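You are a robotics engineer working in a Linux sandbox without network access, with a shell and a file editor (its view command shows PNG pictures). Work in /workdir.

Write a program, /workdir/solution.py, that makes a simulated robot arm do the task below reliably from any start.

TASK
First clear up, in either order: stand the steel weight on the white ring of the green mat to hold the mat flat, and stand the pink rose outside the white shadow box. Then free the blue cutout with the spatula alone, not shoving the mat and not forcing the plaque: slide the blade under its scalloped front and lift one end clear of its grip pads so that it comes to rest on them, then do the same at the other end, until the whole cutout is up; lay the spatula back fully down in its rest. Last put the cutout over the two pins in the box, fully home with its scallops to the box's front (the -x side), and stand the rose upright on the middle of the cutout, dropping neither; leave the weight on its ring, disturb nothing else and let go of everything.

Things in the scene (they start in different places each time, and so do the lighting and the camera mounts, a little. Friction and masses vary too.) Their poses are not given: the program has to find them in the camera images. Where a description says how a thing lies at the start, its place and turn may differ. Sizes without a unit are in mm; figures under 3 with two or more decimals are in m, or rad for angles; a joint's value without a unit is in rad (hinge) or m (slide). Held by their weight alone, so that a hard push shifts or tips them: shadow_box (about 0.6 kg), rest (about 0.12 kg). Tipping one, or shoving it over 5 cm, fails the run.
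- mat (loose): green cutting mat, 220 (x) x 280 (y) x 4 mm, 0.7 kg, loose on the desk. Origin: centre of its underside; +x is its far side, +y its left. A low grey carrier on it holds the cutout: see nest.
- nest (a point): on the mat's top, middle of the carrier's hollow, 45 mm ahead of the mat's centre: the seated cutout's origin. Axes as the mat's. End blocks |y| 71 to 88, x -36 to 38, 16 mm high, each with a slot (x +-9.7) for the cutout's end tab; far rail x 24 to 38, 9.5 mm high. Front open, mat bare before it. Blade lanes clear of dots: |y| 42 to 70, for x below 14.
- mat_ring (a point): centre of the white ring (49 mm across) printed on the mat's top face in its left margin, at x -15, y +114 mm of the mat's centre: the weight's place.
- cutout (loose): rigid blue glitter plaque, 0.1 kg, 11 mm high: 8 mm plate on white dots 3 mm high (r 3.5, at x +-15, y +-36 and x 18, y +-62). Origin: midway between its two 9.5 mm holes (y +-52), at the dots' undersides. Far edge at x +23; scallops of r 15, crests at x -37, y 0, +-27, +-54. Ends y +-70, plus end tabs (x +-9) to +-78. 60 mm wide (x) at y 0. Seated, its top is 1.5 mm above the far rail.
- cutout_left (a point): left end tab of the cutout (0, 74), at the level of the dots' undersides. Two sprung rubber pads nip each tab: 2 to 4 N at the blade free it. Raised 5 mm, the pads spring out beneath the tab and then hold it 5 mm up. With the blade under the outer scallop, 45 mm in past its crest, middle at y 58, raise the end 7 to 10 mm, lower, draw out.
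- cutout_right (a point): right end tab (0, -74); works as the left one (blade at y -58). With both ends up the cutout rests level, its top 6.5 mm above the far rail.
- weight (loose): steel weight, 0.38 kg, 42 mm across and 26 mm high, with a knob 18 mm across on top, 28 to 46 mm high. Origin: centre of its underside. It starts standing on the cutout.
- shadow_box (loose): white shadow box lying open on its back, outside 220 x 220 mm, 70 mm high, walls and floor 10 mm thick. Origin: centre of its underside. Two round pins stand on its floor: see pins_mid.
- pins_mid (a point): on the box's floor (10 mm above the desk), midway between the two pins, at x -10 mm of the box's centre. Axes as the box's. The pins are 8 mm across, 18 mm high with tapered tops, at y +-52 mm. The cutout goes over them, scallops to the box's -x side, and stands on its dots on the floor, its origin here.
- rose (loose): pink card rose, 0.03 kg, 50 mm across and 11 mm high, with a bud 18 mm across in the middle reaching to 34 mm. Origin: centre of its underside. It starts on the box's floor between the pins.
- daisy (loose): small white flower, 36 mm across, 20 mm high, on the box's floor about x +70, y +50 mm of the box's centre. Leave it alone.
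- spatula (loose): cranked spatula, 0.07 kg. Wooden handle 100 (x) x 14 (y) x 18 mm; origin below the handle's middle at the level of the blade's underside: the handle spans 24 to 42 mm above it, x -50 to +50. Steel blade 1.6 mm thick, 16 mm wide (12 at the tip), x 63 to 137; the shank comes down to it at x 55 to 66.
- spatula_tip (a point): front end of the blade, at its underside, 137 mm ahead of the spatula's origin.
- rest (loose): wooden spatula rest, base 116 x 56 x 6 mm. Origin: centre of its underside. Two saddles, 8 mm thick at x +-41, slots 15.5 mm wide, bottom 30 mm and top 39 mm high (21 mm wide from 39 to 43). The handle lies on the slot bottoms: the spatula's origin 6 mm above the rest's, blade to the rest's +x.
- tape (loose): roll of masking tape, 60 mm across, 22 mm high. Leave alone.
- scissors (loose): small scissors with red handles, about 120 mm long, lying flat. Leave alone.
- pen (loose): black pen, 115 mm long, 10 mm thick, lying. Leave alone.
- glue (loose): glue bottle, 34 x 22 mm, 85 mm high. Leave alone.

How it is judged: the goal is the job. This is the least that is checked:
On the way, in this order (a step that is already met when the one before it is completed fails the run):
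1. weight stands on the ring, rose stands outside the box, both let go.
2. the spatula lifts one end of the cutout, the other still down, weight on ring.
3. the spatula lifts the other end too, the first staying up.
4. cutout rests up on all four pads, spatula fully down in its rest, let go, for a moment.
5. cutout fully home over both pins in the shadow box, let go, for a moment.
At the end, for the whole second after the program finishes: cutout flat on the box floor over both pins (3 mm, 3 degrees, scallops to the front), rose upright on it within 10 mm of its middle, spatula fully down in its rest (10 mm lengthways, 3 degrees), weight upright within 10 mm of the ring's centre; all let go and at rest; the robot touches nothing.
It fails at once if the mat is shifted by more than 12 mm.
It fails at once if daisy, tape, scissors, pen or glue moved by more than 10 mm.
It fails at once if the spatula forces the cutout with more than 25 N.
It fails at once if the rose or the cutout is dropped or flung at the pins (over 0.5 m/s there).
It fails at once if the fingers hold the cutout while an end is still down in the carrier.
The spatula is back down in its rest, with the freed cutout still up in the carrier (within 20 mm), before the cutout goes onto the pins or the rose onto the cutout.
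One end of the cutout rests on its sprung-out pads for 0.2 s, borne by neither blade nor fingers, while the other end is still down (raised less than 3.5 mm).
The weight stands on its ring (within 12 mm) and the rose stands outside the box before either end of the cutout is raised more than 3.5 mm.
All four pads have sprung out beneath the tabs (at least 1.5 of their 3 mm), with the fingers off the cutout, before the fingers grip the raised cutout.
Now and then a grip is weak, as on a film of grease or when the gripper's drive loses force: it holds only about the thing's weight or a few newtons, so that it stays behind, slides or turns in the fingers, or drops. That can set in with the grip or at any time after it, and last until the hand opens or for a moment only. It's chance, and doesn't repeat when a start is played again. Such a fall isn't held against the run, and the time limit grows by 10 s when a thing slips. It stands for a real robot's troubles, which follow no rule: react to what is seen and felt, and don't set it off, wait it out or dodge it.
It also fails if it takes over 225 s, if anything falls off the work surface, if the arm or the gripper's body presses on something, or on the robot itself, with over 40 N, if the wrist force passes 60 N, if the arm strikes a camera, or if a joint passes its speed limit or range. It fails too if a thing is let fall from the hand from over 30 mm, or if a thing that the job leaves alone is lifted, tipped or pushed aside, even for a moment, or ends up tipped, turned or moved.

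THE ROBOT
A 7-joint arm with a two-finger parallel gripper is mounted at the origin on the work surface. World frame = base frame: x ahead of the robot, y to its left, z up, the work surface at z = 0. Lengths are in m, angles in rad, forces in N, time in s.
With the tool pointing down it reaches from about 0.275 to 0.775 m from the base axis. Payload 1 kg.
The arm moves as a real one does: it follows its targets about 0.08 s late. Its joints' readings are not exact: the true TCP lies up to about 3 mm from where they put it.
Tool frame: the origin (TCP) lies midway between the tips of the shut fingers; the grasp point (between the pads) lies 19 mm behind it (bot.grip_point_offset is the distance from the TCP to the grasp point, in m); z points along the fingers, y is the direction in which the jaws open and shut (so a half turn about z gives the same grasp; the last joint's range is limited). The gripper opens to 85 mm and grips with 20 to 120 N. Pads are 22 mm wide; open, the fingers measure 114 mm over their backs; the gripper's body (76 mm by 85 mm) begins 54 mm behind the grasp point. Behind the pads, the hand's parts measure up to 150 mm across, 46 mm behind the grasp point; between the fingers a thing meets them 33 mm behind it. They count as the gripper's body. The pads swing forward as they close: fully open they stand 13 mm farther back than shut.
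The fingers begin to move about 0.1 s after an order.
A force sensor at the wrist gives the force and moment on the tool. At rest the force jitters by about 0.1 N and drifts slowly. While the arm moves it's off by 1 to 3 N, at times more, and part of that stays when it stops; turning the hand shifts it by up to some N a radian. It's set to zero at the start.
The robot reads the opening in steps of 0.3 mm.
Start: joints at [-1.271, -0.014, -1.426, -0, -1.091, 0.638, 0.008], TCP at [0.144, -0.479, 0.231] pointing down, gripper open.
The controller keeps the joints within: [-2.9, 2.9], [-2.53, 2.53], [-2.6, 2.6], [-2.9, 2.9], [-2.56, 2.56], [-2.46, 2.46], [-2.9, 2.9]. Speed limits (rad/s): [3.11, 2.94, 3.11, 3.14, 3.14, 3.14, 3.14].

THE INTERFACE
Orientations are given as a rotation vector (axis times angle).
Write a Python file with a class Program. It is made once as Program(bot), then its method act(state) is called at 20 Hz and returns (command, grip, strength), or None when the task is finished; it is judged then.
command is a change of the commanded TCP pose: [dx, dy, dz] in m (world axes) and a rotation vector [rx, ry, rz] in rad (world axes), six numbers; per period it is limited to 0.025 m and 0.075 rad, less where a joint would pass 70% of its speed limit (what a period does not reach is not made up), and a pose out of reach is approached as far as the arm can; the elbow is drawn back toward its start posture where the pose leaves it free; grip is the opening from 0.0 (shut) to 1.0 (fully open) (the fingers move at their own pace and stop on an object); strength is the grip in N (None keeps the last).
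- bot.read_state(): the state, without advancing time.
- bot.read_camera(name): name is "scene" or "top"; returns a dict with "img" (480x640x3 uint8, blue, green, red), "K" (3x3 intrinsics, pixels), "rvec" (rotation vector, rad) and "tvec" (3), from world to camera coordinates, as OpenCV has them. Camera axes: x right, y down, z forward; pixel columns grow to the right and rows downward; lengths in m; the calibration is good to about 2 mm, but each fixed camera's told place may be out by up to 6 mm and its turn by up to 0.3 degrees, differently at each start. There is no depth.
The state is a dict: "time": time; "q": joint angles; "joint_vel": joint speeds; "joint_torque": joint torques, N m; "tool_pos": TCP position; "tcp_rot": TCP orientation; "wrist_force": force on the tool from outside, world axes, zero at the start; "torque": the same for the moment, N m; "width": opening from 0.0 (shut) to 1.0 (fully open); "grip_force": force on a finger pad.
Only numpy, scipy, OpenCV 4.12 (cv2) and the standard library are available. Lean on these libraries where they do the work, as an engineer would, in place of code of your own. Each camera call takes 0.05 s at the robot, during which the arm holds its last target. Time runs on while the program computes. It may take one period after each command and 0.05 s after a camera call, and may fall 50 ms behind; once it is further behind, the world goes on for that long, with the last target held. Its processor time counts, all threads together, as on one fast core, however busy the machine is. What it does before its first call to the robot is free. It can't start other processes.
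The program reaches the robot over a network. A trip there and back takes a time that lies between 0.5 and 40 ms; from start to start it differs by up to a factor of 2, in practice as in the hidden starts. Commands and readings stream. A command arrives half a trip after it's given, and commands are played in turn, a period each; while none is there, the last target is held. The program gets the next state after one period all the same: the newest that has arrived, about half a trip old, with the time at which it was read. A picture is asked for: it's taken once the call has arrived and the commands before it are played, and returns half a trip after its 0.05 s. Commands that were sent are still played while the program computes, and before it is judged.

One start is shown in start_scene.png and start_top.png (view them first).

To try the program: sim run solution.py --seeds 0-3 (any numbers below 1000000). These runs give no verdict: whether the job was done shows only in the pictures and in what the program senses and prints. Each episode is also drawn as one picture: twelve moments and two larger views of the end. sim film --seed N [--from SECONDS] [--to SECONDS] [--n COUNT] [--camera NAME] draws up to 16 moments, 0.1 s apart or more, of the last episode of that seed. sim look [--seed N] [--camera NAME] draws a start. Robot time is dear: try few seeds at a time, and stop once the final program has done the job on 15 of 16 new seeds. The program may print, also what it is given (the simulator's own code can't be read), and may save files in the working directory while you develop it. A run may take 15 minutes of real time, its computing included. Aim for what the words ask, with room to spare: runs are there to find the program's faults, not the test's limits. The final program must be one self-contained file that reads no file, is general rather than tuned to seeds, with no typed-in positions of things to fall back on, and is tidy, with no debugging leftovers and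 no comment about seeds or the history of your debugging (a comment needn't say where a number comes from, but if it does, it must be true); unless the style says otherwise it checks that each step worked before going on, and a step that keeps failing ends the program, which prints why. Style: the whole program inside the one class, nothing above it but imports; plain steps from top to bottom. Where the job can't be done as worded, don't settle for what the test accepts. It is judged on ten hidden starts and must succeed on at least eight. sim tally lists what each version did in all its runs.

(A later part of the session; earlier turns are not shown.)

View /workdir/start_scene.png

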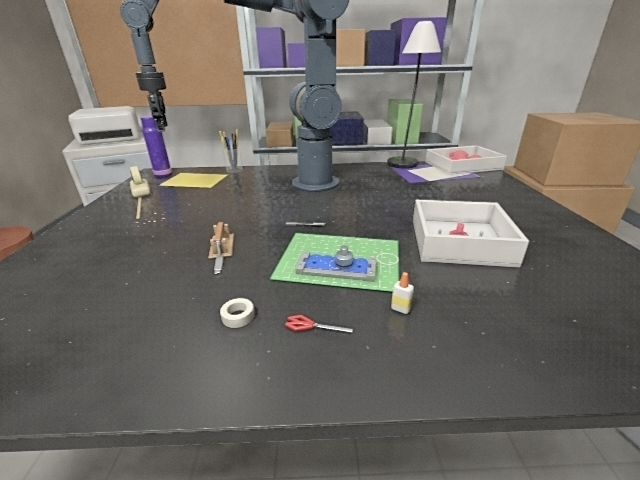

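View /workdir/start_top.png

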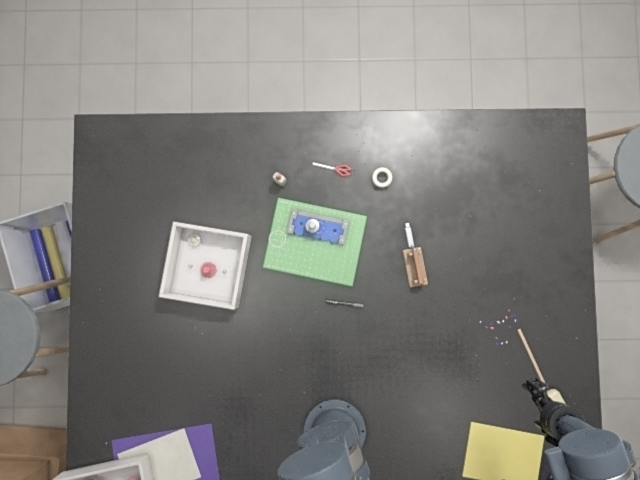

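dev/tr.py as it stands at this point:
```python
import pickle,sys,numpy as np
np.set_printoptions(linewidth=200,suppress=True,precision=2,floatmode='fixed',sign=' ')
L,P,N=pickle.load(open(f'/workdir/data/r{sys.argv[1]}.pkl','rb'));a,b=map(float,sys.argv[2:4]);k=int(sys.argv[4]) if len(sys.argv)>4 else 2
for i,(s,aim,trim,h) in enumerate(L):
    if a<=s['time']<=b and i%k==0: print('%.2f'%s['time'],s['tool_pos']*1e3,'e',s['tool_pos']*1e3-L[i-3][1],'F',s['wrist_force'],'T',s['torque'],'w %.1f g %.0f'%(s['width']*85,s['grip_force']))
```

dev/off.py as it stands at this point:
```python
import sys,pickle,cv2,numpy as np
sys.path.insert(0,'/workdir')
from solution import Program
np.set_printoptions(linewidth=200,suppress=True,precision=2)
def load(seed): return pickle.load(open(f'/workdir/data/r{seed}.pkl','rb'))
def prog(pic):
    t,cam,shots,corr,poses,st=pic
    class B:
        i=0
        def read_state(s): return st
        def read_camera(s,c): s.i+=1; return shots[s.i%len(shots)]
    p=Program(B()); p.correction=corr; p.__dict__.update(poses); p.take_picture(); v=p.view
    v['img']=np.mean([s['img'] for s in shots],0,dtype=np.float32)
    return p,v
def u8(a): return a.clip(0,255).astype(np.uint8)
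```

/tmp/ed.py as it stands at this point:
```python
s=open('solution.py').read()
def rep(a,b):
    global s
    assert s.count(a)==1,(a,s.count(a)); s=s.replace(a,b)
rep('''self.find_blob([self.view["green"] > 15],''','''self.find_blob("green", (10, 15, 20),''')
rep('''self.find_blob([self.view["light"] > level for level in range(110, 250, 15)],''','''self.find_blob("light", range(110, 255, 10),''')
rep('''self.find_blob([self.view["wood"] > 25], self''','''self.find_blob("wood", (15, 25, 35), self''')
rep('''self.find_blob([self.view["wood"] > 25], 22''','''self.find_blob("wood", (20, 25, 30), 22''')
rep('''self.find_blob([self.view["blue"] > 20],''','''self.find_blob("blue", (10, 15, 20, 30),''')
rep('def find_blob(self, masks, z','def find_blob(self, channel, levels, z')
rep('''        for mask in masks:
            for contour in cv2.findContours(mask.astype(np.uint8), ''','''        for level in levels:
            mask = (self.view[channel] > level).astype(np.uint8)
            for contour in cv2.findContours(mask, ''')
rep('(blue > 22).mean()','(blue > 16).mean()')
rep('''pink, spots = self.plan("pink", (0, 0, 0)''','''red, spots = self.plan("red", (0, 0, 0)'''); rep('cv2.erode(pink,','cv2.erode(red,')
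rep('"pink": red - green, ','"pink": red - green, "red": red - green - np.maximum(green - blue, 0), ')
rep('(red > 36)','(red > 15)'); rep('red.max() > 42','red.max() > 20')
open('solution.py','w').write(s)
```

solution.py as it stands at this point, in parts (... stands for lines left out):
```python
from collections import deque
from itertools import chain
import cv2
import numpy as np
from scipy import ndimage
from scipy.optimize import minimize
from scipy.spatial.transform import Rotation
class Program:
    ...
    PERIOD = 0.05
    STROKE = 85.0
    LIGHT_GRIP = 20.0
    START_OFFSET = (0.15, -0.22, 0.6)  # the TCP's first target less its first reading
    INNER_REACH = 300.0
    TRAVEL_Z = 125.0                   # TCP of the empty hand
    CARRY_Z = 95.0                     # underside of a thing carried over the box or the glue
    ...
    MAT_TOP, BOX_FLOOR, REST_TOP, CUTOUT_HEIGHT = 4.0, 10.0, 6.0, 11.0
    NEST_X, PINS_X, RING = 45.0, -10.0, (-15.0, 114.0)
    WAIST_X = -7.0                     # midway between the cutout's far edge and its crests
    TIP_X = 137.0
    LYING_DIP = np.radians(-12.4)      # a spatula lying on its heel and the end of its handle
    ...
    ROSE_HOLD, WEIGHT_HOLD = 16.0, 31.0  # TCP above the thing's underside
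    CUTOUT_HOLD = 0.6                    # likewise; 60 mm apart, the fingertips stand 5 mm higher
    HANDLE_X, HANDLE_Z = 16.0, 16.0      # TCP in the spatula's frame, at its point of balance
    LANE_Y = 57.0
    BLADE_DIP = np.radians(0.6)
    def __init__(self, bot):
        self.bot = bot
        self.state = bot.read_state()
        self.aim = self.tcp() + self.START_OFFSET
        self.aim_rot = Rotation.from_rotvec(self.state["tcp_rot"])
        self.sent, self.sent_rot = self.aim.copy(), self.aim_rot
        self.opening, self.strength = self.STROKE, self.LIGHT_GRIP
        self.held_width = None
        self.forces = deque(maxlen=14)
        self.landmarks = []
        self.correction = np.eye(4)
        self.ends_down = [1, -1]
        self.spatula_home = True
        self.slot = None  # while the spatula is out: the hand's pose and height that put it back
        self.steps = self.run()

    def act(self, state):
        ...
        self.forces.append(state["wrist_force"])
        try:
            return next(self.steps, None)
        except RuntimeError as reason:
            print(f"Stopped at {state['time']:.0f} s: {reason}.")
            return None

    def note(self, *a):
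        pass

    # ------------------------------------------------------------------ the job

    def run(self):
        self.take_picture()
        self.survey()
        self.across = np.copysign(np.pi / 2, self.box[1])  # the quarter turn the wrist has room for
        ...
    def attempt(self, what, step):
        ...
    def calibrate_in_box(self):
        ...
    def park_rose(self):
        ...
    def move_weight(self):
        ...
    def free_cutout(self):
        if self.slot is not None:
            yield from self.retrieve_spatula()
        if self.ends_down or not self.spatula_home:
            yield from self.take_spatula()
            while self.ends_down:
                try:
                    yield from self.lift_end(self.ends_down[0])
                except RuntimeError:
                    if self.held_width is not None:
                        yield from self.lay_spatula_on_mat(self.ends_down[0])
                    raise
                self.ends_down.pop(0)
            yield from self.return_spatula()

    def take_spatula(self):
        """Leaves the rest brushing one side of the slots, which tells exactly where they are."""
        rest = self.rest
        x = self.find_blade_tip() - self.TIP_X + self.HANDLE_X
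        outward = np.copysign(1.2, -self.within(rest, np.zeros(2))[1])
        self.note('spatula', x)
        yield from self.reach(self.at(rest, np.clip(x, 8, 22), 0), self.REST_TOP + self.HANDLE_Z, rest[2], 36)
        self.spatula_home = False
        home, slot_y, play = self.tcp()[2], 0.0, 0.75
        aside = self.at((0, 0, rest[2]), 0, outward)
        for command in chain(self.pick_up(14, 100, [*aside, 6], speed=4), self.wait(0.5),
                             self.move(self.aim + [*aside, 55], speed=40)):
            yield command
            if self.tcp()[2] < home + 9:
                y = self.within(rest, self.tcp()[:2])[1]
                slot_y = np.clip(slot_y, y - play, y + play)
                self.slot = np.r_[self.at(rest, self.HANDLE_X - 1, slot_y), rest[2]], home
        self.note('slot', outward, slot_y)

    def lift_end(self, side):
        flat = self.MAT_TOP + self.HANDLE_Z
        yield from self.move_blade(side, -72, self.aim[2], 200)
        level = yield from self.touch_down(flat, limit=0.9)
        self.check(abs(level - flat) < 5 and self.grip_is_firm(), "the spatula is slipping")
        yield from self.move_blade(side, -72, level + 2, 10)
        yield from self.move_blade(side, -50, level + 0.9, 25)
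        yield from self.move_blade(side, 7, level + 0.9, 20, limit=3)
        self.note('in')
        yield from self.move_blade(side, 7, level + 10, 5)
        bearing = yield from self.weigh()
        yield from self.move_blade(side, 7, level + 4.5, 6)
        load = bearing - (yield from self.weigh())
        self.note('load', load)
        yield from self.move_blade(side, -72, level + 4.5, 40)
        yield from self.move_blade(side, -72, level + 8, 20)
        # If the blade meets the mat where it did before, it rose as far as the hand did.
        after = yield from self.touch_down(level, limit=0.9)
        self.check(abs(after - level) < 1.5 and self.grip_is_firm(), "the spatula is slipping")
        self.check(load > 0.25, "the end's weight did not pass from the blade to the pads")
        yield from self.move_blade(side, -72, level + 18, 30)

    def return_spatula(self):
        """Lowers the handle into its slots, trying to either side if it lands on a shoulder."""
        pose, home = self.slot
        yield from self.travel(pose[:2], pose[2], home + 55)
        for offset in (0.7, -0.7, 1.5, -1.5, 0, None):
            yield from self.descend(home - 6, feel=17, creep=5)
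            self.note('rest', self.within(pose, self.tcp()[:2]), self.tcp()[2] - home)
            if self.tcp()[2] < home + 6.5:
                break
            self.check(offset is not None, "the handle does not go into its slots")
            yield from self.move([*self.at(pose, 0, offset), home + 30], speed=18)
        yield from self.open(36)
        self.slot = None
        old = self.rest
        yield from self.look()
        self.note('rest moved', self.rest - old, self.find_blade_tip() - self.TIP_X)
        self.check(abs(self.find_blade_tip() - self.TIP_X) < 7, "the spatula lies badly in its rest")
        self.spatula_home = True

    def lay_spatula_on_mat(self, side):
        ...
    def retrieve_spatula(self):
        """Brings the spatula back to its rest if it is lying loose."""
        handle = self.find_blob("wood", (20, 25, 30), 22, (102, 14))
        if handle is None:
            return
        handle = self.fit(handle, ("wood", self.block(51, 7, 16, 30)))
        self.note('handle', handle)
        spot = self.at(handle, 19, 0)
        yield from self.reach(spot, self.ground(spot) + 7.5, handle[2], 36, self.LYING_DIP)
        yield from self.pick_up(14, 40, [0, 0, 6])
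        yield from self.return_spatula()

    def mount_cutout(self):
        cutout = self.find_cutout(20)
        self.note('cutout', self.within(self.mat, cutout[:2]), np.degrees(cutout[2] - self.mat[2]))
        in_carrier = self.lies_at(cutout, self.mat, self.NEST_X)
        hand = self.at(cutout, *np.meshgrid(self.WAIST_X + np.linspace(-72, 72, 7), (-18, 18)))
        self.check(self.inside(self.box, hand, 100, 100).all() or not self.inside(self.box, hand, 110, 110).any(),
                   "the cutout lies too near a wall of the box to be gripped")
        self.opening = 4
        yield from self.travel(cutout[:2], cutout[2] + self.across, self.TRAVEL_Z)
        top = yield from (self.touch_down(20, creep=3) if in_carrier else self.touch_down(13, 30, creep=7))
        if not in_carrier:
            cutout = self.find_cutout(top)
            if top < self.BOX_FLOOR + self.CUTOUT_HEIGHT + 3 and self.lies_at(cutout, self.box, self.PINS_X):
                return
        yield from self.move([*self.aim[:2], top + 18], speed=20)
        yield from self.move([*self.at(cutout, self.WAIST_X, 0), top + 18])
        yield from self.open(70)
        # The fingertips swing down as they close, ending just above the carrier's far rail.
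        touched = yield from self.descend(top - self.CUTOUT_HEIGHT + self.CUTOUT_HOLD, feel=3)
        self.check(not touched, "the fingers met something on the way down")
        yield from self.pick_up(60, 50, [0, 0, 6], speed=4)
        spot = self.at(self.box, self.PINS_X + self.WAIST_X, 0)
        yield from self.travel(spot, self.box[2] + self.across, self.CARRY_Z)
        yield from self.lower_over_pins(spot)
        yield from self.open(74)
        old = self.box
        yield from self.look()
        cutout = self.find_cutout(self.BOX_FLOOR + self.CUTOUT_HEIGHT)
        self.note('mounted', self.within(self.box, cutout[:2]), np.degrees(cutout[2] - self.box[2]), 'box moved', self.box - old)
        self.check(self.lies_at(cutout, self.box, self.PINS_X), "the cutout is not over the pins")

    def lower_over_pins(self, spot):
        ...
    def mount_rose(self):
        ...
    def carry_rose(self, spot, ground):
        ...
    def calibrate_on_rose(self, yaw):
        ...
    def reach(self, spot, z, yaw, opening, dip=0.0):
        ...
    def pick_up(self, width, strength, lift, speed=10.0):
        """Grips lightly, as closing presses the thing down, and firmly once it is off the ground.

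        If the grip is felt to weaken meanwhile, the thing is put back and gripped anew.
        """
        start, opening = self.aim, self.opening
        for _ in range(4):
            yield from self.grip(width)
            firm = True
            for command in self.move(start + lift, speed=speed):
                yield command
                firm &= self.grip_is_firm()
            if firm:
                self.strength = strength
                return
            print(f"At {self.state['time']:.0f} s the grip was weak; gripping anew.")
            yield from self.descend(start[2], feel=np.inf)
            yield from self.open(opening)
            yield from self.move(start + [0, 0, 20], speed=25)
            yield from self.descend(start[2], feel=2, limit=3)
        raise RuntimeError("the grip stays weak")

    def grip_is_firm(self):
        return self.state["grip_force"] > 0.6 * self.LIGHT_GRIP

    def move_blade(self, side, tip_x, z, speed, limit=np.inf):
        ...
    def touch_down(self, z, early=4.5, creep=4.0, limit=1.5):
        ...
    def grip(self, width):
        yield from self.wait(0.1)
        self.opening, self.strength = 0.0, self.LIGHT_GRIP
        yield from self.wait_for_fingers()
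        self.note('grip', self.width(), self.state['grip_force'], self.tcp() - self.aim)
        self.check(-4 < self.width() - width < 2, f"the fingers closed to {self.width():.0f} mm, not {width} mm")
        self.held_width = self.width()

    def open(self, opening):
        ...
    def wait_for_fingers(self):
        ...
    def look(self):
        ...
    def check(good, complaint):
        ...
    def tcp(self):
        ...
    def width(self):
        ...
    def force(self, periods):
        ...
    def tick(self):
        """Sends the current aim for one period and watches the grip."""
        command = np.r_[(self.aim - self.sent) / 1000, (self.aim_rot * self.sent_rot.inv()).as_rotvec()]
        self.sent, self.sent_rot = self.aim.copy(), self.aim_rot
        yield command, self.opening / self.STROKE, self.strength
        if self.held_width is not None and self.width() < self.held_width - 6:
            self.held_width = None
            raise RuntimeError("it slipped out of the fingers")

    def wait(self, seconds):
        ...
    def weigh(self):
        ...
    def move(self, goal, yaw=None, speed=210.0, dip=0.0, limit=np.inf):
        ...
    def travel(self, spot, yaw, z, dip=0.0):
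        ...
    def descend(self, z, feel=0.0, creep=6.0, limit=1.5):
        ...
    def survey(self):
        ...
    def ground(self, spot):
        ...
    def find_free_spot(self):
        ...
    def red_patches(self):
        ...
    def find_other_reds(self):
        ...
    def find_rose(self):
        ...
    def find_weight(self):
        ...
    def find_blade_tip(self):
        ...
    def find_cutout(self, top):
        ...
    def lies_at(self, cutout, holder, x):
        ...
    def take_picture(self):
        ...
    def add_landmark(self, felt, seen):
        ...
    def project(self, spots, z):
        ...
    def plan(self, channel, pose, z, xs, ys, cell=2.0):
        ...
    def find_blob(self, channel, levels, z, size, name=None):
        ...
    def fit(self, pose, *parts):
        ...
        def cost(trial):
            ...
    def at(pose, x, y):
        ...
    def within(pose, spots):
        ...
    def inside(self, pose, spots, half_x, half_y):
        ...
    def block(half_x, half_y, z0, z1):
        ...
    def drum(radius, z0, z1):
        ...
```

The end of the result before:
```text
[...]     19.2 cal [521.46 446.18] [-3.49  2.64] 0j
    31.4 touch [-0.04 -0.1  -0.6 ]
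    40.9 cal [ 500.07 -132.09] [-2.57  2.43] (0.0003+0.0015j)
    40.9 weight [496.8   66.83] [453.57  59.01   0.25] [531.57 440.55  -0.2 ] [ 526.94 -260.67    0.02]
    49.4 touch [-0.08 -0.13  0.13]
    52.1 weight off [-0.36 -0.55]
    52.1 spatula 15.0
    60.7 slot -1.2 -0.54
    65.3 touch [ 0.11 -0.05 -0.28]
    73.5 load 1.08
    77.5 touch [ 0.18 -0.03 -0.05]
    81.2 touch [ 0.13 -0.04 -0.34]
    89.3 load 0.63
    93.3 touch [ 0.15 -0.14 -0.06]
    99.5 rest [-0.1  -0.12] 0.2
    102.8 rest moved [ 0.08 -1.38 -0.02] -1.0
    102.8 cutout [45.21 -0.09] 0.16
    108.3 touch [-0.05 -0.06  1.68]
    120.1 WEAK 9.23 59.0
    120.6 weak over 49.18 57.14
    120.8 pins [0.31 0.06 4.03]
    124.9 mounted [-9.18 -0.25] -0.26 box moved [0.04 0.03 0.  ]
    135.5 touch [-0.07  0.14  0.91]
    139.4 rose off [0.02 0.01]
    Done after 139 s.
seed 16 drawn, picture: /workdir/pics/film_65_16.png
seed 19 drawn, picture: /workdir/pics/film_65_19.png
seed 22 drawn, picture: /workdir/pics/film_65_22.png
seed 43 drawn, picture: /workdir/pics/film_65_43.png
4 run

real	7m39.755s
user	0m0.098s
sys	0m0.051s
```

```bash
cd /workdir; python3 dev/tr.py 16 59.3 62.6 3; echo; python3 dev/tr.py 22 69.8 73 3; echo; python3 dev/tr.py 16 95.6 96.7 1
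```

```text
59.44 [ 386.62   15.29   26.24] e [ 0.11 -0.12  0.36] F [ 3.42  2.87 -0.57] T [ 0.10 -0.16 -0.00] w 13.6 g 23
59.59 [ 386.55   15.28   24.95] e [ 0.05 -0.13  0.23] F [ 3.38  2.71 -0.79] T [ 0.12 -0.16  0.01] w 13.6 g 23
59.74 [ 386.55   15.29   24.25] e [ 0.05 -0.13  0.17] F [ 3.70  2.86 -0.88] T [ 0.12 -0.18  0.01] w 13.6 g 23
59.89 [ 386.51   15.28   23.61] e [ 0.01 -0.13  0.14] F [ 3.47  2.87 -0.80] T [ 0.12 -0.17  0.01] w 13.6 g 23
60.04 [ 386.46   15.28   22.95] e [-0.05 -0.13  0.07] F [ 3.41  3.03 -0.71] T [ 0.12 -0.17  0.01] w 13.6 g 23
60.19 [ 386.43   15.28   22.32] e [-0.07 -0.14  0.05] F [ 3.46  2.85 -0.69] T [ 0.12 -0.16  0.02] w 13.6 g 23
60.34 [ 386.44   15.28   21.72] e [-0.07 -0.13  0.04] F [ 3.89  2.81 -0.72] T [ 0.11 -0.16  0.02] w 13.6 g 23
60.49 [ 386.43   15.28   21.12] e [-0.08 -0.13  0.04] F [ 3.73  2.82 -0.52] T [ 0.11 -0.17  0.03] w 13.6 g 23
60.64 [ 386.43   15.28   20.52] e [-0.07 -0.13  0.04] F [ 3.81  2.84 -0.35] T [ 0.12 -0.16  0.02] w 13.6 g 23
60.79 [ 386.43   15.27   19.91] e [-0.07 -0.14  0.04] F [ 3.39  3.04 -0.51] T [ 0.12 -0.16  0.01] w 13.6 g 23
60.94 [ 386.44   15.43   19.32] e [-0.06  0.01  0.04] F [ 3.42  2.92 -0.86] T [ 0.12 -0.16  0.01] w 13.6 g 23
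61.09 [ 386.40   15.50   18.71] e [-0.10  0.09  0.04] F [ 3.37  2.61 -0.19] T [ 0.11 -0.16  0.02] w 13.6 g 23
61.24 [ 386.41   15.51   18.12] e [-0.09  0.09  0.04] F [ 3.42  2.77 -0.10] T [ 0.12 -0.15  0.01] w 13.6 g 23
61.39 [ 386.42   15.51   17.51] e [-0.09  0.09  0.03] F [ 3.40  2.77 -0.18] T [ 0.13 -0.17  0.02] w 13.6 g 23
61.54 [ 386.40   15.50   16.91] e [-0.10  0.09  0.03] F [ 3.25  2.53 -0.18] T [ 0.11 -0.16  0.01] w 13.6 g 23
61.69 [ 386.41   15.51   16.30] e [-0.09  0.09  0.03] F [ 3.48  2.64 -0.21] T [ 0.10 -0.15  0.02] w 13.6 g 23
61.84 [ 386.41   15.50   15.71] e [-0.10  0.08  0.03] F [ 3.44  2.66 -0.16] T [ 0.10 -0.15  0.02] w 13.6 g 23
61.99 [ 386.41   15.50   15.10] e [-0.09  0.09  0.03] F [ 3.57  2.48 -0.22] T [ 0.11 -0.16  0.03] w 13.6 g 23
62.14 [ 386.41   15.51   14.51] e [-0.09  0.09  0.03] F [ 3.50  2.64 -0.22] T [ 0.10 -0.15  0.02] w 13.6 g 23
62.29 [ 386.36   15.51   13.99] e [-0.15  0.09 -0.01] F [ 3.04  2.52 -0.42] T [ 0.12 -0.15  0.01] w 13.6 g 23
62.44 [ 386.39   15.50   13.94] e [-0.11  0.09 -0.06] F [ 3.25  2.69 -0.36] T [ 0.11 -0.15  0.01] w 13.6 g 23
62.59 [ 386.40   15.50   13.94] e [-0.10  0.09 -1.20] F [ 3.32  2.66 -0.25] T [ 0.13 -0.16  0.01] w 13.6 g 23

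69.93 [ 487.35  126.51   26.34] e [ 0.12  0.14  0.46] F [ 2.47 -0.43 -0.71] T [-0.01 -0.07 -0.08] w 13.8 g 15
70.08 [ 487.22  126.47   24.96] e [-0.02  0.11  0.24] F [ 2.31 -0.52 -0.13] T [-0.01 -0.07 -0.08] w 13.8 g 15
70.23 [ 487.22  126.47   24.27] e [-0.02  0.10  0.19] F [ 2.13 -1.09 -0.51] T [ 0.00 -0.08 -0.09] w 13.8 g 15
70.38 [ 487.19  126.45   23.63] e [-0.05  0.09  0.15] F [ 2.18 -0.83 -0.25] T [-0.00 -0.07 -0.08] w 13.8 g 15
70.53 [ 487.13  126.45   22.95] e [-0.11  0.08  0.07] F [ 2.09 -0.48 -0.39] T [-0.00 -0.07 -0.09] w 13.8 g 15
70.68 [ 487.11  126.44   22.33] e [-0.13  0.07  0.05] F [ 2.35 -0.63 -0.08] T [-0.01 -0.07 -0.09] w 13.8 g 15
70.83 [ 487.10  126.43   21.71] e [-0.14  0.06  0.03] F [ 2.29 -0.41 -0.45] T [ 0.00 -0.06 -0.07] w 13.8 g 15
70.98 [ 487.12  126.43   21.12] e [-0.12  0.07  0.04] F [ 2.58 -0.77 -0.55] T [-0.01 -0.07 -0.09] w 13.8 g 15
71.13 [ 487.11  126.44   20.51] e [-0.13  0.07  0.04] F [ 2.46 -0.56 -0.28] T [-0.01 -0.07 -0.08] w 13.8 g 15
71.28 [ 487.14  126.35   19.92] e [-0.10 -0.01  0.04] F [ 2.66 -0.50 -0.11] T [ 0.01 -0.08 -0.09] w 13.8 g 15
71.43 [ 487.16  126.18   19.32] e [-0.07 -0.18  0.04] F [ 2.41 -0.62 -0.38] T [-0.00 -0.08 -0.09] w 13.8 g 14
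71.58 [ 487.18  126.19   18.72] e [-0.06 -0.17  0.04] F [ 2.46 -0.57  0.02] T [ 0.01 -0.06 -0.09] w 13.8 g 14
71.73 [ 487.16  126.18   18.12] e [-0.08 -0.18  0.04] F [ 2.07 -0.67  0.09] T [-0.00 -0.07 -0.08] w 13.8 g 14
71.88 [ 487.17  126.19   17.51] e [-0.07 -0.18  0.04] F [ 2.32 -0.68 -0.12] T [ 0.01 -0.08 -0.08] w 13.8 g 14
72.03 [ 487.16  126.18   16.90] e [-0.08 -0.19  0.02] F [ 2.45 -0.62 -0.12] T [-0.00 -0.07 -0.08] w 13.8 g 14
72.18 [ 487.17  126.18   16.32] e [-0.06 -0.18  0.04] F [ 2.50 -0.38 -0.46] T [ 0.01 -0.06 -0.09] w 13.8 g 14
72.33 [ 487.17  126.18   15.71] e [-0.07 -0.18  0.04] F [ 2.29 -0.54 -0.39] T [-0.01 -0.07 -0.08] w 13.8 g 14
72.48 [ 487.17  126.19   15.12] e [-0.06 -0.18  0.04] F [ 2.52 -0.40 -0.61] T [-0.01 -0.07 -0.08] w 13.8 g 14
72.63 [ 487.18  126.18   14.52] e [-0.06 -0.18  0.04] F [ 2.86 -0.56 -0.43] T [ 0.00 -0.08 -0.10] w 13.8 g 14
72.78 [ 487.12  126.17   13.98] e [-0.12 -0.20 -0.02] F [ 2.64 -0.87 -0.37] T [-0.00 -0.07 -0.08] w 13.8 g 14
72.93 [ 487.13  126.16   13.94] e [-0.11 -0.20 -0.06] F [ 2.62 -0.65 -0.45] T [-0.01 -0.07 -0.11] w 13.6 g 14

95.60 [ 386.40   15.28   23.16] e [-0.05 -0.10  0.08] F [ 3.42  2.71 -0.85] T [ 0.11 -0.17  0.02] w 12.2 g 99
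95.65 [ 386.40   15.28   22.95] e [-0.05 -0.10  0.07] F [ 3.27  2.63 -0.78] T [ 0.11 -0.16  0.02] w 12.2 g 99
95.70 [ 386.37   15.27   22.74] e [-0.07 -0.10  0.06] F [ 3.33  2.73 -0.78] T [ 0.10 -0.16  0.01] w 12.2 g 99
95.75 [ 386.37   15.27   22.53] e [-0.07 -0.10  0.05] F [ 3.60  2.87 -0.84] T [ 0.12 -0.16  0.02] w 12.2 g 99
95.80 [ 386.38   15.27   22.33] e [-0.06 -0.10  0.05] F [ 3.42  2.86 -0.50] T [ 0.11 -0.15  0.01] w 12.2 g 99
95.85 [ 386.36   15.27   22.12] e [-0.08 -0.10  0.04] F [ 3.53  2.74 -0.68] T [ 0.12 -0.16  0.01] w 12.2 g 99
95.90 [ 386.36   15.27   21.91] e [-0.09 -0.11  0.03] F [ 3.31  2.85 -0.81] T [ 0.13 -0.16 -0.00] w 12.2 g 99
95.95 [ 386.35   15.27   21.72] e [-0.09 -0.10  0.04] F [ 3.42  2.96 -0.61] T [ 0.13 -0.16 -0.00] w 12.2 g 99
96.00 [ 386.35   15.27   21.52] e [-0.09 -0.11  0.04] F [ 3.40  2.63 -0.84] T [ 0.13 -0.16  0.00] w 12.2 g 99
96.05 [ 386.36   15.27   21.32] e [-0.08 -0.11  0.04] F [ 3.48  2.87 -0.60] T [ 0.11 -0.16  0.01] w 12.2 g 99
96.10 [ 386.36   15.26   21.11] e [-0.09 -0.11  0.03] F [ 3.51  2.62 -0.83] T [ 0.12 -0.16  0.01] w 12.2 g 99
96.15 [ 386.35   15.27   20.91] e [-0.09 -0.10  0.03] F [ 3.42  2.56 -0.86] T [ 0.12 -0.17  0.01] w 12.2 g 99
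96.20 [ 386.35   15.26   20.71] e [-0.09 -0.11  0.03] F [ 3.61  2.43 -0.68] T [ 0.10 -0.16  0.02] w 12.2 g 99
96.25 [ 386.36   15.26   20.52] e [-0.09 -0.11  0.04] F [ 3.61  2.71 -0.39] T [ 0.12 -0.18  0.03] w 12.2 g 99
96.30 [ 386.37   15.26   20.32] e [-0.07 -0.11  0.04] F [ 3.57  2.78 -0.18] T [ 0.11 -0.18  0.01] w 12.2 g 99
96.35 [ 386.41   15.27   20.15] e [-0.04 -0.11  0.07] F [ 3.14  2.56  0.30] T [ 0.12 -0.21  0.02] w 12.2 g 99
96.40 [ 386.46   15.27   19.99] e [ 0.02 -0.10  0.11] F [ 3.11  2.56  0.80] T [ 0.11 -0.24  0.02] w 12.2 g 99
96.45 [ 386.49   15.28   19.89] e [ 0.04 -0.10  0.21] F [ 2.96  2.77  0.99] T [ 0.11 -0.27  0.02] w 12.2 g 99
96.50 [ 386.49   15.27   19.89] e [ 0.04 -0.10 -0.26] F [ 3.08  2.56  1.10] T [ 0.11 -0.27  0.03] w 12.2 g 99
96.55 [ 386.49   15.27   19.89] e [ 0.05 -0.10 -0.25] F [ 3.09  2.77  1.09] T [ 0.11 -0.26  0.02] w 12.2 g 99
96.60 [ 386.48   15.27   19.89] e [ 0.04 -0.11 -0.26] F [ 3.10  2.78  1.15] T [ 0.11 -0.26  0.02] w 12.2 g 99
96.65 [ 386.49   15.27   19.89] e [ 0.05 -0.10 -0.25] F [ 3.06  2.76  1.15] T [ 0.11 -0.26  0.01] w 12.2 g 99
96.70 [ 386.48   15.28   19.88] e [ 0.04 -0.10 -0.26] F [ 3.04  2.70  1.06] T [ 0.10 -0.26  0.02] w 12.2 g 99
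```

```bash
cd /workdir; cat > dev/t8.py <<'E'
from off import *
for seed in(0,2,5,6,7,9,10,11,16,19,22,43):
    L,P,N=load(seed); G=[t for t,a in N if a[0]=='grip']; out=[]; cur=[]
    for s,_,_,h in L:
        if h is not None: cur.append(s['grip_force'])
        elif cur:
            if len(cur)>10:
                seq=[];last=None
                for i in range(0,len(cur),4):
                    if last is None or abs(cur[i]-last)>.25*max(last,cur[i])+1: seq.append('%.1fs:%.0f'%(i/20,cur[i])); last=cur[i]
                out.append(' '.join(seq))
            cur=[]
    print(seed,' | '.join(out))
E
python3 dev/t8.py
```

```text
0 0.0s:24 | 0.0s:59 | 0.0s:107
2 0.0s:25 | 0.0s:59 | 0.0s:98 | 0.0s:50 | 0.0s:25
5 0.0s:24 | 0.0s:59 | 0.0s:41 2.0s:97 | 0.0s:50 | 0.0s:25
6 0.0s:25 | 0.0s:58 | 0.0s:41 2.0s:99 | 0.0s:49 | 0.0s:24
7 0.0s:25 | 0.0s:59 | 0.0s:41 2.2s:99 13.2s:20 13.4s:2 | 0.0s:42 | 0.0s:41 0.2s:4 1.2s:42 2.2s:99 | 0.0s:49 | 0.0s:24
9 0.0s:25 3.2s:0 | 0.0s:25 | 0.0s:59 1.6s:0 | 0.0s:59 | 0.0s:41 0.2s:2 1.2s:44 2.2s:100 | 0.0s:42 | 0.0s:41 2.2s:97 | 0.0s:42 | 0.0s:41 2.2s:97 | 0.0s:42 | 0.0s:41 2.2s:97
10 0.0s:20 | 0.0s:24 1.0s:62 | 0.0s:25 1.6s:100 | 0.0s:20 2.2s:53 5.8s:17 6.0s:0 | 0.0s:20
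11 0.0s:20 0.8s:3 | 0.0s:20 0.2s:2 | 0.0s:20 | 0.0s:23 1.0s:63 | 0.0s:25 1.6s:100 4.0s:36 4.2s:2 | 0.0s:26 0.8s:45 | 0.0s:25 1.6s:100 | 0.0s:21 2.2s:53 | 0.0s:20
16 0.0s:20 | 0.0s:23 1.0s:63 | 0.0s:25 | 0.0s:26 0.8s:45 | 0.0s:25 1.6s:100 | 0.0s:21 1.6s:51 | 0.0s:20
19 0.0s:20 | 0.0s:23 1.0s:63 | 0.0s:25 1.6s:100 | 0.0s:21 1.6s:51 | 0.0s:20
22 0.0s:20 | 0.0s:23 1.0s:63 | 0.0s:25 0.2s:12 | 0.0s:25 1.0s:15 | 0.0s:27 0.8s:41 | 0.0s:25 1.6s:100 | 0.0s:21 1.6s:51 | 0.0s:20
43 0.0s:20 | 0.0s:23 1.0s:63 | 0.0s:25 1.6s:100 | 0.0s:21 1.6s:55 8.0s:6 8.6s:48 | 0.0s:20
```

```bash
cd /workdir; cat > /tmp/ed.py <<'E'
import re
s=open('solution.py').read()
def rep(a,b):
    global s
    assert s.count(a)==1,(a,s.count(a)); s=s.replace(a,b)
rep('''            firm = True
            for command in self.move(start + lift, speed=speed):
                yield command
                firm &= self.grip_is_firm()
            if firm:
                self.strength = strength
                return
''','''            yield from self.move(start + lift, speed=speed)
            self.strength = strength
            yield from self.wait(0.4)
            self.held_force = strength
            if self.grip_is_firm() and not self.grip_weakened:
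                return
''')
rep('0.6 * self.LIGHT_GRIP','0.6 * self.held_force')
rep('        self.held_width = self.width()\n','        self.held_width, self.held_force, self.grip_weakened = self.width(), self.LIGHT_GRIP, False\n')
rep('        self.held_width = None\n        self.forces','        self.held_width, self.held_force, self.grip_weakened = None, 0.0, False\n        self.forces')
rep('''        if self.held_width is not None and self.width() < self.held_width - 6:
            self.held_width = None
            raise RuntimeError("it slipped out of the fingers")
''','''        if self.held_width is not None:
            self.last_held_at = self.tcp()[:2]
            self.grip_weakened |= not self.grip_is_firm()
            if self.width() < self.held_width - 6:
                self.held_width = None
                raise RuntimeError("it slipped out of the fingers")
''')
rep('''speed=4), self.wait(0.5),
                             self.move(''','''speed=4), self.move(''')
rep('''for command in chain(self.pick_up(14, 100, [*aside, 6], speed=4), self.move(self.aim + [*aside, 55], speed=40)):''',
'''lifting = chain(self.pick_up(14, 100, [*aside, 6], speed=4), self.move(self.aim + [*aside, 55], speed=40))
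        for command in lifting:''')
rep('''to the pads")
''','''to the pads")
        self.grip_weakened = False
''')
rep('''        self.spatula_home = True

''','''        self.check(not self.grip_weakened, "the grip weakened, so the spatula may not be fully down")
        self.spatula_home = True

''')
rep('''"the cutout is not over the pins")
''','''"the cutout is not over the pins")
        self.check(not self.grip_weakened, "the grip weakened, so the cutout may not be fully home")
''')
rep('        if handle is None:\n','        if handle is None or np.linalg.norm(handle[:2] - self.last_held_at) > 170:\n')
open('dev/noted.py','w').write(s)
rep('''    def note(self, *a):
        pass

''','')
s=re.sub(r' *self\.note\(.*\n','',s); s=re.sub(r' *old = self\.\w+\n','',s)
open('solution.py','w').write(s)
E
python3 /tmp/ed.py; awk 'length>120' solution.py; sed -n 1,400p solution.py
```

```text
from collections import deque
from itertools import chain

import cv2
import numpy as np
from scipy import ndimage
from scipy.optimize import minimize
from scipy.spatial.transform import Rotation


class Program:
    """Frees the cutout with the spatula and mounts it, with the rose, in the shadow box.

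    Places come from the top camera, heights from touch. Lengths are in mm and a pose is
    (x, y, yaw). Each step is a generator that yields one command per period and raises
    RuntimeError if it did not work. The job itself is in run().
    """

    # The robot
    PERIOD = 0.05
    STROKE = 85.0
    LIGHT_GRIP = 20.0
    START_OFFSET = (0.15, -0.22, 0.6)  # the TCP's first target less its first reading
    INNER_REACH = 300.0
    TRAVEL_Z = 125.0                   # TCP of the empty hand
    CARRY_Z = 95.0                     # underside of a thing carried over the box or the glue

    # The things
    MAT_TOP, BOX_FLOOR, REST_TOP, CUTOUT_HEIGHT = 4.0, 10.0, 6.0, 11.0
    NEST_X, PINS_X, RING = 45.0, -10.0, (-15.0, 114.0)
    WAIST_X = -7.0                     # midway between the cutout's far edge and its crests
    TIP_X = 137.0
    LYING_DIP = np.radians(-12.4)      # a spatula lying on its heel and the end of its handle

    # How they are handled
    ROSE_HOLD, WEIGHT_HOLD = 16.0, 31.0  # TCP above the thing's underside
    CUTOUT_HOLD = 0.6                    # likewise; 60 mm apart, the fingertips stand 5 mm higher
    HANDLE_X, HANDLE_Z = 16.0, 16.0      # TCP in the spatula's frame, at its point of balance
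    LANE_Y = 57.0
    BLADE_DIP = np.radians(0.6)

    def __init__(self, bot):
        self.bot = bot
        self.state = bot.read_state()
        self.aim = self.tcp() + self.START_OFFSET
        self.aim_rot = Rotation.from_rotvec(self.state["tcp_rot"])
        self.sent, self.sent_rot = self.aim.copy(), self.aim_rot
        self.opening, self.strength = self.STROKE, self.LIGHT_GRIP
        self.held_width, self.held_force, self.grip_weakened = None, 0.0, False
        self.forces = deque(maxlen=14)
        self.landmarks = []
        self.correction = np.eye(4)
        self.ends_down = [1, -1]
        self.spatula_home = True
        self.slot = None  # while the spatula is out: the hand's pose and height that put it back
        self.steps = self.run()

    def act(self, state):
        self.state = state
        self.forces.append(state["wrist_force"])
        try:
            return next(self.steps, None)
        except RuntimeError as reason:
            print(f"Stopped at {state['time']:.0f} s: {reason}.")
            return None

    # ------------------------------------------------------------------ the job

    def run(self):
        self.take_picture()
        self.survey()
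        self.across = np.copysign(np.pi / 2, self.box[1])  # the quarter turn the wrist has room for
        self.parking = self.find_free_spot()
        self.other_reds = self.find_other_reds()
        yield from self.attempt("match the camera to the arm", self.calibrate_in_box)
        yield from self.attempt("stand the rose outside the box", self.park_rose)
        yield from self.attempt("stand the weight on its ring", self.move_weight)
        yield from self.attempt("free the cutout", self.free_cutout)
        yield from self.attempt("put the cutout over the pins", self.mount_cutout)
        yield from self.attempt("stand the rose on the cutout", self.mount_rose)
        print(f"Done after {self.state['time']:.0f} s.")

    def attempt(self, what, step):
        """Runs a step. After a mishap it lets go, looks afresh and tries again."""
        for _ in range(4):
            try:
                return (yield from step())
            except RuntimeError as reason:
                print(f"At {self.state['time']:.0f} s, trying to {what}: {reason}.")
            yield from self.open(min(self.width() + 12, self.STROKE))
            yield from self.look()
        raise RuntimeError(f"could not {what}")

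    def calibrate_in_box(self):
        """Centres the rose under the hand, which makes it a landmark next to the pins."""
        yaw = self.box[2] + self.across
        yield from self.reach(self.find_rose(), self.BOX_FLOOR + 22, yaw, 58)
        yield from self.open(20)
        yield from self.open(58)
        yield from self.calibrate_on_rose(yaw)

    def park_rose(self):
        yield from self.carry_rose(self.parking, 0)
        yield from self.calibrate_on_rose(self.box[2] + self.across)

    def move_weight(self):
        weight, ring = self.find_weight(), self.at(self.mat, *self.RING)
        z = self.ground(weight) + self.WEIGHT_HOLD
        yield from self.reach(weight, z, self.mat[2] + self.across, 42)
        yield from self.pick_up(18, 60, [0, 0, 9])
        # Low, and round the front of the carrier, so that it stays upright should it slip.
        x, y = self.within(self.mat, weight)
        if x > -15 and abs(y) < 90:
            yield from self.move([*self.at(self.mat, -22, y), z + 7], speed=80)
        yield from self.move([*ring, self.MAT_TOP + self.WEIGHT_HOLD + 14], speed=100)
        yield from self.touch_down(self.MAT_TOP + self.WEIGHT_HOLD)
        yield from self.open(42)
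        yield from self.look()
        self.check(np.linalg.norm(self.find_weight() - ring) < 7, "the weight is off the ring")

    def free_cutout(self):
        if self.slot is not None:
            yield from self.retrieve_spatula()
        if self.ends_down or not self.spatula_home:
            yield from self.take_spatula()
            while self.ends_down:
                try:
                    yield from self.lift_end(self.ends_down[0])
                except RuntimeError:
                    if self.held_width is not None:
                        yield from self.lay_spatula_on_mat(self.ends_down[0])
                    raise
                self.ends_down.pop(0)
            yield from self.return_spatula()

    def take_spatula(self):
        """Leaves the rest brushing one side of the slots, which tells exactly where they are."""
        rest = self.rest
        x = self.find_blade_tip() - self.TIP_X + self.HANDLE_X
        outward = np.copysign(1.2, -self.within(rest, np.zeros(2))[1])
        yield from self.reach(self.at(rest, np.clip(x, 8, 22), 0), self.REST_TOP + self.HANDLE_Z, rest[2], 36)
        self.spatula_home = False
        home, slot_y, play = self.tcp()[2], 0.0, 0.75
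        aside = self.at((0, 0, rest[2]), 0, outward)
        lifting = chain(self.pick_up(14, 100, [*aside, 6], speed=4), self.move(self.aim + [*aside, 55], speed=40))
        for command in lifting:
            yield command
            if self.tcp()[2] < home + 9:
                y = self.within(rest, self.tcp()[:2])[1]
                slot_y = np.clip(slot_y, y - play, y + play)
                self.slot = np.r_[self.at(rest, self.HANDLE_X - 1, slot_y), rest[2]], home

    def lift_end(self, side):
        flat = self.MAT_TOP + self.HANDLE_Z
        yield from self.move_blade(side, -72, self.aim[2], 200)
        level = yield from self.touch_down(flat, limit=0.9)
        self.check(abs(level - flat) < 5 and self.grip_is_firm(), "the spatula is slipping")
        yield from self.move_blade(side, -72, level + 2, 10)
        yield from self.move_blade(side, -50, level + 0.9, 25)
        yield from self.move_blade(side, 7, level + 0.9, 20, limit=3)
        yield from self.move_blade(side, 7, level + 10, 5)
        bearing = yield from self.weigh()
        yield from self.move_blade(side, 7, level + 4.5, 6)
        load = bearing - (yield from self.weigh())
        yield from self.move_blade(side, -72, level + 4.5, 40)
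        yield from self.move_blade(side, -72, level + 8, 20)
        # If the blade meets the mat where it did before, it rose as far as the hand did.
        after = yield from self.touch_down(level, limit=0.9)
        self.check(abs(after - level) < 1.5 and self.grip_is_firm(), "the spatula is slipping")
        self.check(load > 0.25, "the end's weight did not pass from the blade to the pads")
        self.grip_weakened = False
        yield from self.move_blade(side, -72, level + 18, 30)

    def return_spatula(self):
        """Lowers the handle into its slots, trying to either side if it lands on a shoulder."""
        pose, home = self.slot
        yield from self.travel(pose[:2], pose[2], home + 55)
        for offset in (0.7, -0.7, 1.5, -1.5, 0, None):
            yield from self.descend(home - 6, feel=17, creep=5)
            if self.tcp()[2] < home + 6.5:
                break
            self.check(offset is not None, "the handle does not go into its slots")
            yield from self.move([*self.at(pose, 0, offset), home + 30], speed=18)
        yield from self.open(36)
        self.slot = None
        yield from self.look()
        self.check(abs(self.find_blade_tip() - self.TIP_X) < 7, "the spatula lies badly in its rest")
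        self.check(not self.grip_weakened, "the grip weakened, so the spatula may not be fully down")
        self.spatula_home = True

    def lay_spatula_on_mat(self, side):
        """Puts a badly held spatula down across the mat's bare front, to be gripped anew."""
        yield from self.move_blade(side, -72, max(self.aim[2], self.MAT_TOP + self.HANDLE_Z) + 5, 20)
        yield from self.move([*self.at(self.mat, -72, 45 * side), self.aim[2]], self.mat[2] - 1.1 * side, 40)
        yield from self.descend(self.MAT_TOP + self.HANDLE_Z, feel=np.inf, limit=6)
        yield from self.open(17)

    def retrieve_spatula(self):
        """Brings the spatula back to its rest if it is lying loose."""
        handle = self.find_blob("wood", (20, 25, 30), 22, (102, 14))
        if handle is None or np.linalg.norm(handle[:2] - self.last_held_at) > 170:
            return
        handle = self.fit(handle, ("wood", self.block(51, 7, 16, 30)))
        spot = self.at(handle, 19, 0)
        yield from self.reach(spot, self.ground(spot) + 7.5, handle[2], 36, self.LYING_DIP)
        yield from self.pick_up(14, 40, [0, 0, 6])
        yield from self.return_spatula()

    def mount_cutout(self):
        cutout = self.find_cutout(20)
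        in_carrier = self.lies_at(cutout, self.mat, self.NEST_X)
        hand = self.at(cutout, *np.meshgrid(self.WAIST_X + np.linspace(-72, 72, 7), (-18, 18)))
        self.check(self.inside(self.box, hand, 100, 100).all() or not self.inside(self.box, hand, 110, 110).any(),
                   "the cutout lies too near a wall of the box to be gripped")
        self.opening = 4
        yield from self.travel(cutout[:2], cutout[2] + self.across, self.TRAVEL_Z)
        top = yield from (self.touch_down(20, creep=3) if in_carrier else self.touch_down(13, 30, creep=7))
        if not in_carrier:
            cutout = self.find_cutout(top)
            if top < self.BOX_FLOOR + self.CUTOUT_HEIGHT + 3 and self.lies_at(cutout, self.box, self.PINS_X):
                return
        yield from self.move([*self.aim[:2], top + 18], speed=20)
        yield from self.move([*self.at(cutout, self.WAIST_X, 0), top + 18])
        yield from self.open(70)
        # The fingertips swing down as they close, ending just above the carrier's far rail.
        touched = yield from self.descend(top - self.CUTOUT_HEIGHT + self.CUTOUT_HOLD, feel=3)
        self.check(not touched, "the fingers met something on the way down")
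        yield from self.pick_up(60, 50, [0, 0, 6], speed=4)
        spot = self.at(self.box, self.PINS_X + self.WAIST_X, 0)
        yield from self.travel(spot, self.box[2] + self.across, self.CARRY_Z)
        yield from self.lower_over_pins(spot)
        yield from self.open(74)
        yield from self.look()
        cutout = self.find_cutout(self.BOX_FLOOR + self.CUTOUT_HEIGHT)
        self.check(self.lies_at(cutout, self.box, self.PINS_X), "the cutout is not over the pins")
        self.check(not self.grip_weakened, "the grip weakened, so the cutout may not be fully home")

    def lower_over_pins(self, spot):
        """Tries the spot itself, then places round it; failing that, lays the cutout on the mat."""
        home = self.BOX_FLOOR + self.CUTOUT_HOLD
        for offset in ((0, 0), (0, 2.5), (0, -2.5), (2.5, 0), (-2.5, 0)):
            yield from self.travel(spot + offset, None, home + 36)
            yield from self.descend(home - 6, feel=25, creep=5, limit=4)
            if self.tcp()[2] < home + 6:
                return
            if self.tcp()[2] > home + 20:
                break
        yield from self.travel(self.at(self.mat, -55, -10), self.mat[2] + self.across, self.CARRY_Z + 20)
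        yield from self.touch_down(self.MAT_TOP + self.CUTOUT_HOLD, 15, creep=8)
        yield from self.open(74)
        raise RuntimeError("the holes did not find the pins")

    def mount_rose(self):
        middle = self.at(self.box, self.PINS_X - 2, 0)
        yield from self.carry_rose(middle, self.BOX_FLOOR + self.CUTOUT_HEIGHT)
        yield from self.look()
        self.check(np.linalg.norm(self.find_rose() - middle) < 5, "the rose is off the middle")

    # ------------------------------------------------------------------ handling

    def carry_rose(self, spot, ground):
        rose, yaw = self.find_rose(), self.box[2] + self.across
        yield from self.reach(rose, self.ground(rose) + self.ROSE_HOLD, yaw, 40)
        yield from self.pick_up(18, 25, [0, 0, 8])
        yield from self.travel(spot, yaw, self.CARRY_Z + self.ROSE_HOLD)
        yield from self.touch_down(ground + self.ROSE_HOLD)
        yield from self.open(40)

    def calibrate_on_rose(self, yaw):
        """Nips the bud from two sides, then compares where it was felt with where it is seen."""
        axes, places = [], []
        for turn in (yaw - self.across, yaw):
            yield from self.move(self.aim, turn)
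            yield from self.grip(18)
            axes.append([-np.sin(turn), np.cos(turn)])
            places.append(self.tcp()[:2] @ axes[-1])
            yield from self.open(40)
        felt = np.linalg.solve(axes, places)
        yield from self.look()
        seen = self.find_rose()
        self.check(np.linalg.norm(seen - felt) < (10 if self.landmarks else 22), "the rose is not where it was left")
        self.add_landmark(felt, seen)
        self.survey()

    def reach(self, spot, z, yaw, opening, dip=0.0):
        self.check(self.INNER_REACH < np.hypot(*spot) < 790, "it is out of reach")
        self.opening = opening
        yield from self.travel(spot, yaw, self.TRAVEL_Z, dip)
        touched = yield from self.descend(z, limit=3)
        self.check(not touched, "the fingers met something on the way down")

    def pick_up(self, width, strength, lift, speed=10.0):
        """Grips lightly, as closing presses the thing down, and firmly once it is off the ground.

        If the grip is felt to weaken meanwhile, the thing is put back and gripped anew.
        """
        start, opening = self.aim, self.opening
        for _ in range(4):
            yield from self.grip(width)
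            yield from self.move(start + lift, speed=speed)
            self.strength = strength
            yield from self.wait(0.4)
            self.held_force = strength
            if self.grip_is_firm() and not self.grip_weakened:
                return
            print(f"At {self.state['time']:.0f} s the grip was weak; gripping anew.")
            yield from self.descend(start[2], feel=np.inf)
            yield from self.open(opening)
            yield from self.move(start + [0, 0, 20], speed=25)
            yield from self.descend(start[2], feel=2, limit=3)
        raise RuntimeError("the grip stays weak")

    def grip_is_firm(self):
        return self.state["grip_force"] > 0.6 * self.held_force

    def move_blade(self, side, tip_x, z, speed, limit=np.inf):
        """Brings the blade's tip to tip_x of the nest, in the lane on that side, with the TCP at z."""
        spot = self.at(self.mat, self.NEST_X + tip_x - self.TIP_X + self.HANDLE_X, side * self.LANE_Y)
        yield from self.move([*spot, z], self.mat[2], speed, self.BLADE_DIP, limit)

    def touch_down(self, z, early=4.5, creep=4.0, limit=1.5):
        """Goes down to a contact expected with the TCP at z; returns where it came."""
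        touched = yield from self.descend(z - 6, early + 6, creep, limit)
        self.check(touched, "nothing was felt underneath")
        return self.tcp()[2]

    def grip(self, width):
        yield from self.wait(0.1)
        self.opening, self.strength = 0.0, self.LIGHT_GRIP
        yield from self.wait_for_fingers()
        self.check(-4 < self.width() - width < 2, f"the fingers closed to {self.width():.0f} mm, not {width} mm")
        self.held_width, self.held_force, self.grip_weakened = self.width(), self.LIGHT_GRIP, False

    def open(self, opening):
        self.opening, self.held_width = opening, None
        yield from self.wait_for_fingers()

    def wait_for_fingers(self):
        widths = []
        while len(widths) < 7 or (np.ptp(widths[-4:]) > 0.4 and len(widths) < 50):
            yield from self.tick()
            widths.append(self.width())

    def look(self):
        """Draws the arm back out of the camera's way and finds the mat, box and rest anew."""
        yield from self.move([*self.aim[:2], self.TRAVEL_Z], speed=90)
        yield from self.move([self.INNER_REACH, 0, self.TRAVEL_Z])
        self.take_picture()
        self.survey()

    @staticmethod
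    def check(good, complaint):
        if not good:
            raise RuntimeError(complaint)

    # ------------------------------------------------------------------ motion and touch

    def tcp(self):
        return 1000 * self.state["tool_pos"]

    def width(self):
        return self.STROKE * self.state["width"]

    def force(self, periods):
        return np.mean(list(self.forces)[-periods:], axis=0)

    def tick(self):
        """Sends the current aim for one period and watches the grip."""
        command = np.r_[(self.aim - self.sent) / 1000, (self.aim_rot * self.sent_rot.inv()).as_rotvec()]
        self.sent, self.sent_rot = self.aim.copy(), self.aim_rot
        yield command, self.opening / self.STROKE, self.strength
        if self.held_width is not None:
            self.last_held_at = self.tcp()[:2]
            self.grip_weakened |= not self.grip_is_firm()
            if self.width() < self.held_width - 6:
                self.held_width = None
                raise RuntimeError("it slipped out of the fingers")

    def wait(self, seconds):
        for _ in range(round(seconds / self.PERIOD)):
            yield from self.tick()

    def weigh(self):
        yield from self.wait(0.7)
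        return -self.force(10)[2]

    def move(self, goal, yaw=None, speed=210.0, dip=0.0, limit=np.inf):
        """Goes smoothly in a straight line, bending it only to keep clear of the robot's base."""
        start, start_rot, free = self.aim, self.aim_rot, self.force(6)
        shift, turn = np.asarray(goal) - start, np.zeros(3)
        if yaw is not None:
            turn = (Rotation.from_euler("xyz", [np.pi, dip, yaw]) * start_rot.inv()).as_rotvec()
        length, angle = np.linalg.norm(shift), np.linalg.norm(turn)
        nearest = max(np.hypot(*np.linspace(start, goal).T[:2]).min(), self.INNER_REACH)
        wrist_turn = angle + 5 * np.hypot(*turn[:2]) + np.hypot(*shift[:2]) / nearest
        duration = max(length / speed, np.sqrt(length / 140), angle / 0.76, np.sqrt(angle), wrist_turn / 1.05)
        for phase in np.linspace(0, 1, int(duration / self.PERIOD) + 2)[1:]:
            share = phase ** 3 * (10 - 15 * phase + 6 * phase ** 2)
            self.aim = start + share * shift
            self.aim[:2] *= max(1, (self.INNER_REACH - 10) / np.hypot(*self.aim[:2]))
```

```bash
cd /workdir; sed -i 's/self.CUTOUT_HEIGHT + 3 and/self.CUTOUT_HEIGHT + 5 and/' solution.py; sim run solution.py --seeds 100-107 | sed 's/(forces smoothed.*limit)//' | tee data/final1.log
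```

```text
seed 100: ran (153.05 s, 0.94 s of it while the program computed)
  peaks : {'wrist_N': 13.43, 'joint_speed': 0.42}
  printed:
    At 113 s the grip was weak; gripping anew.
    At 136 s the grip was weak; gripping anew.
    Done after 151 s.
seed 101: ran (152.53 s, 0.68 s of it while the program computed)
  peaks : {'wrist_N': 10.49, 'joint_speed': 0.42}
  printed:
    At 135 s the grip was weak; gripping anew.
    Done after 151 s.
seed 102: ran (156.37 s, 0.67 s of it while the program computed)
  peaks : {'wrist_N': 10.31, 'joint_speed': 0.42}
  printed:
    At 61 s the grip was weak; gripping anew.
    At 139 s the grip was weak; gripping anew.
    Done after 155 s.
seed 103: ran (156.1 s, 0.66 s of it while the program computed)
  peaks : {'wrist_N': 16.05, 'joint_speed': 0.42}
  printed:
    At 21 s the grip was weak; gripping anew.
    At 61 s the grip was weak; gripping anew.
    At 123 s the grip was weak; gripping anew.
    Done after 154 s.
seed 104: ran (139.63 s, 0.64 s of it while the program computed)
  peaks : {'wrist_N': 11.18, 'joint_speed': 0.42}
  printed:
    Done after 138 s.
seed 105: ran (139.59 s, 0.73 s of it while the program computed)
  peaks : {'wrist_N': 12.97, 'joint_speed': 0.42}
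  printed:
    Done after 138 s.
seed 106: ran (137.74 s, 0.72 s of it while the program computed)
  peaks : {'wrist_N': 11.66, 'joint_speed': 0.42}
  printed:
    Done after 136 s.
seed 107: ran (144.32 s, 0.75 s of it while the program computed)
  peaks : {'wrist_N': 11.14, 'joint_speed': 0.42}
  printed:
    Done after 143 s.
seed 100 drawn, picture: /workdir/pics/film_73_100.png
seed 101 drawn, picture: /workdir/pics/film_73_101.png
seed 102 drawn, picture: /workdir/pics/film_73_102.png
seed 103 drawn, picture: /workdir/pics/film_73_103.png
seed 104 drawn, picture: /workdir/pics/film_73_104.png
seed 105 drawn, picture: /workdir/pics/film_73_105.png
seed 106 drawn, picture: /workdir/pics/film_73_106.png
seed 107 drawn, picture: /workdir/pics/film_73_107.png
8 run
```

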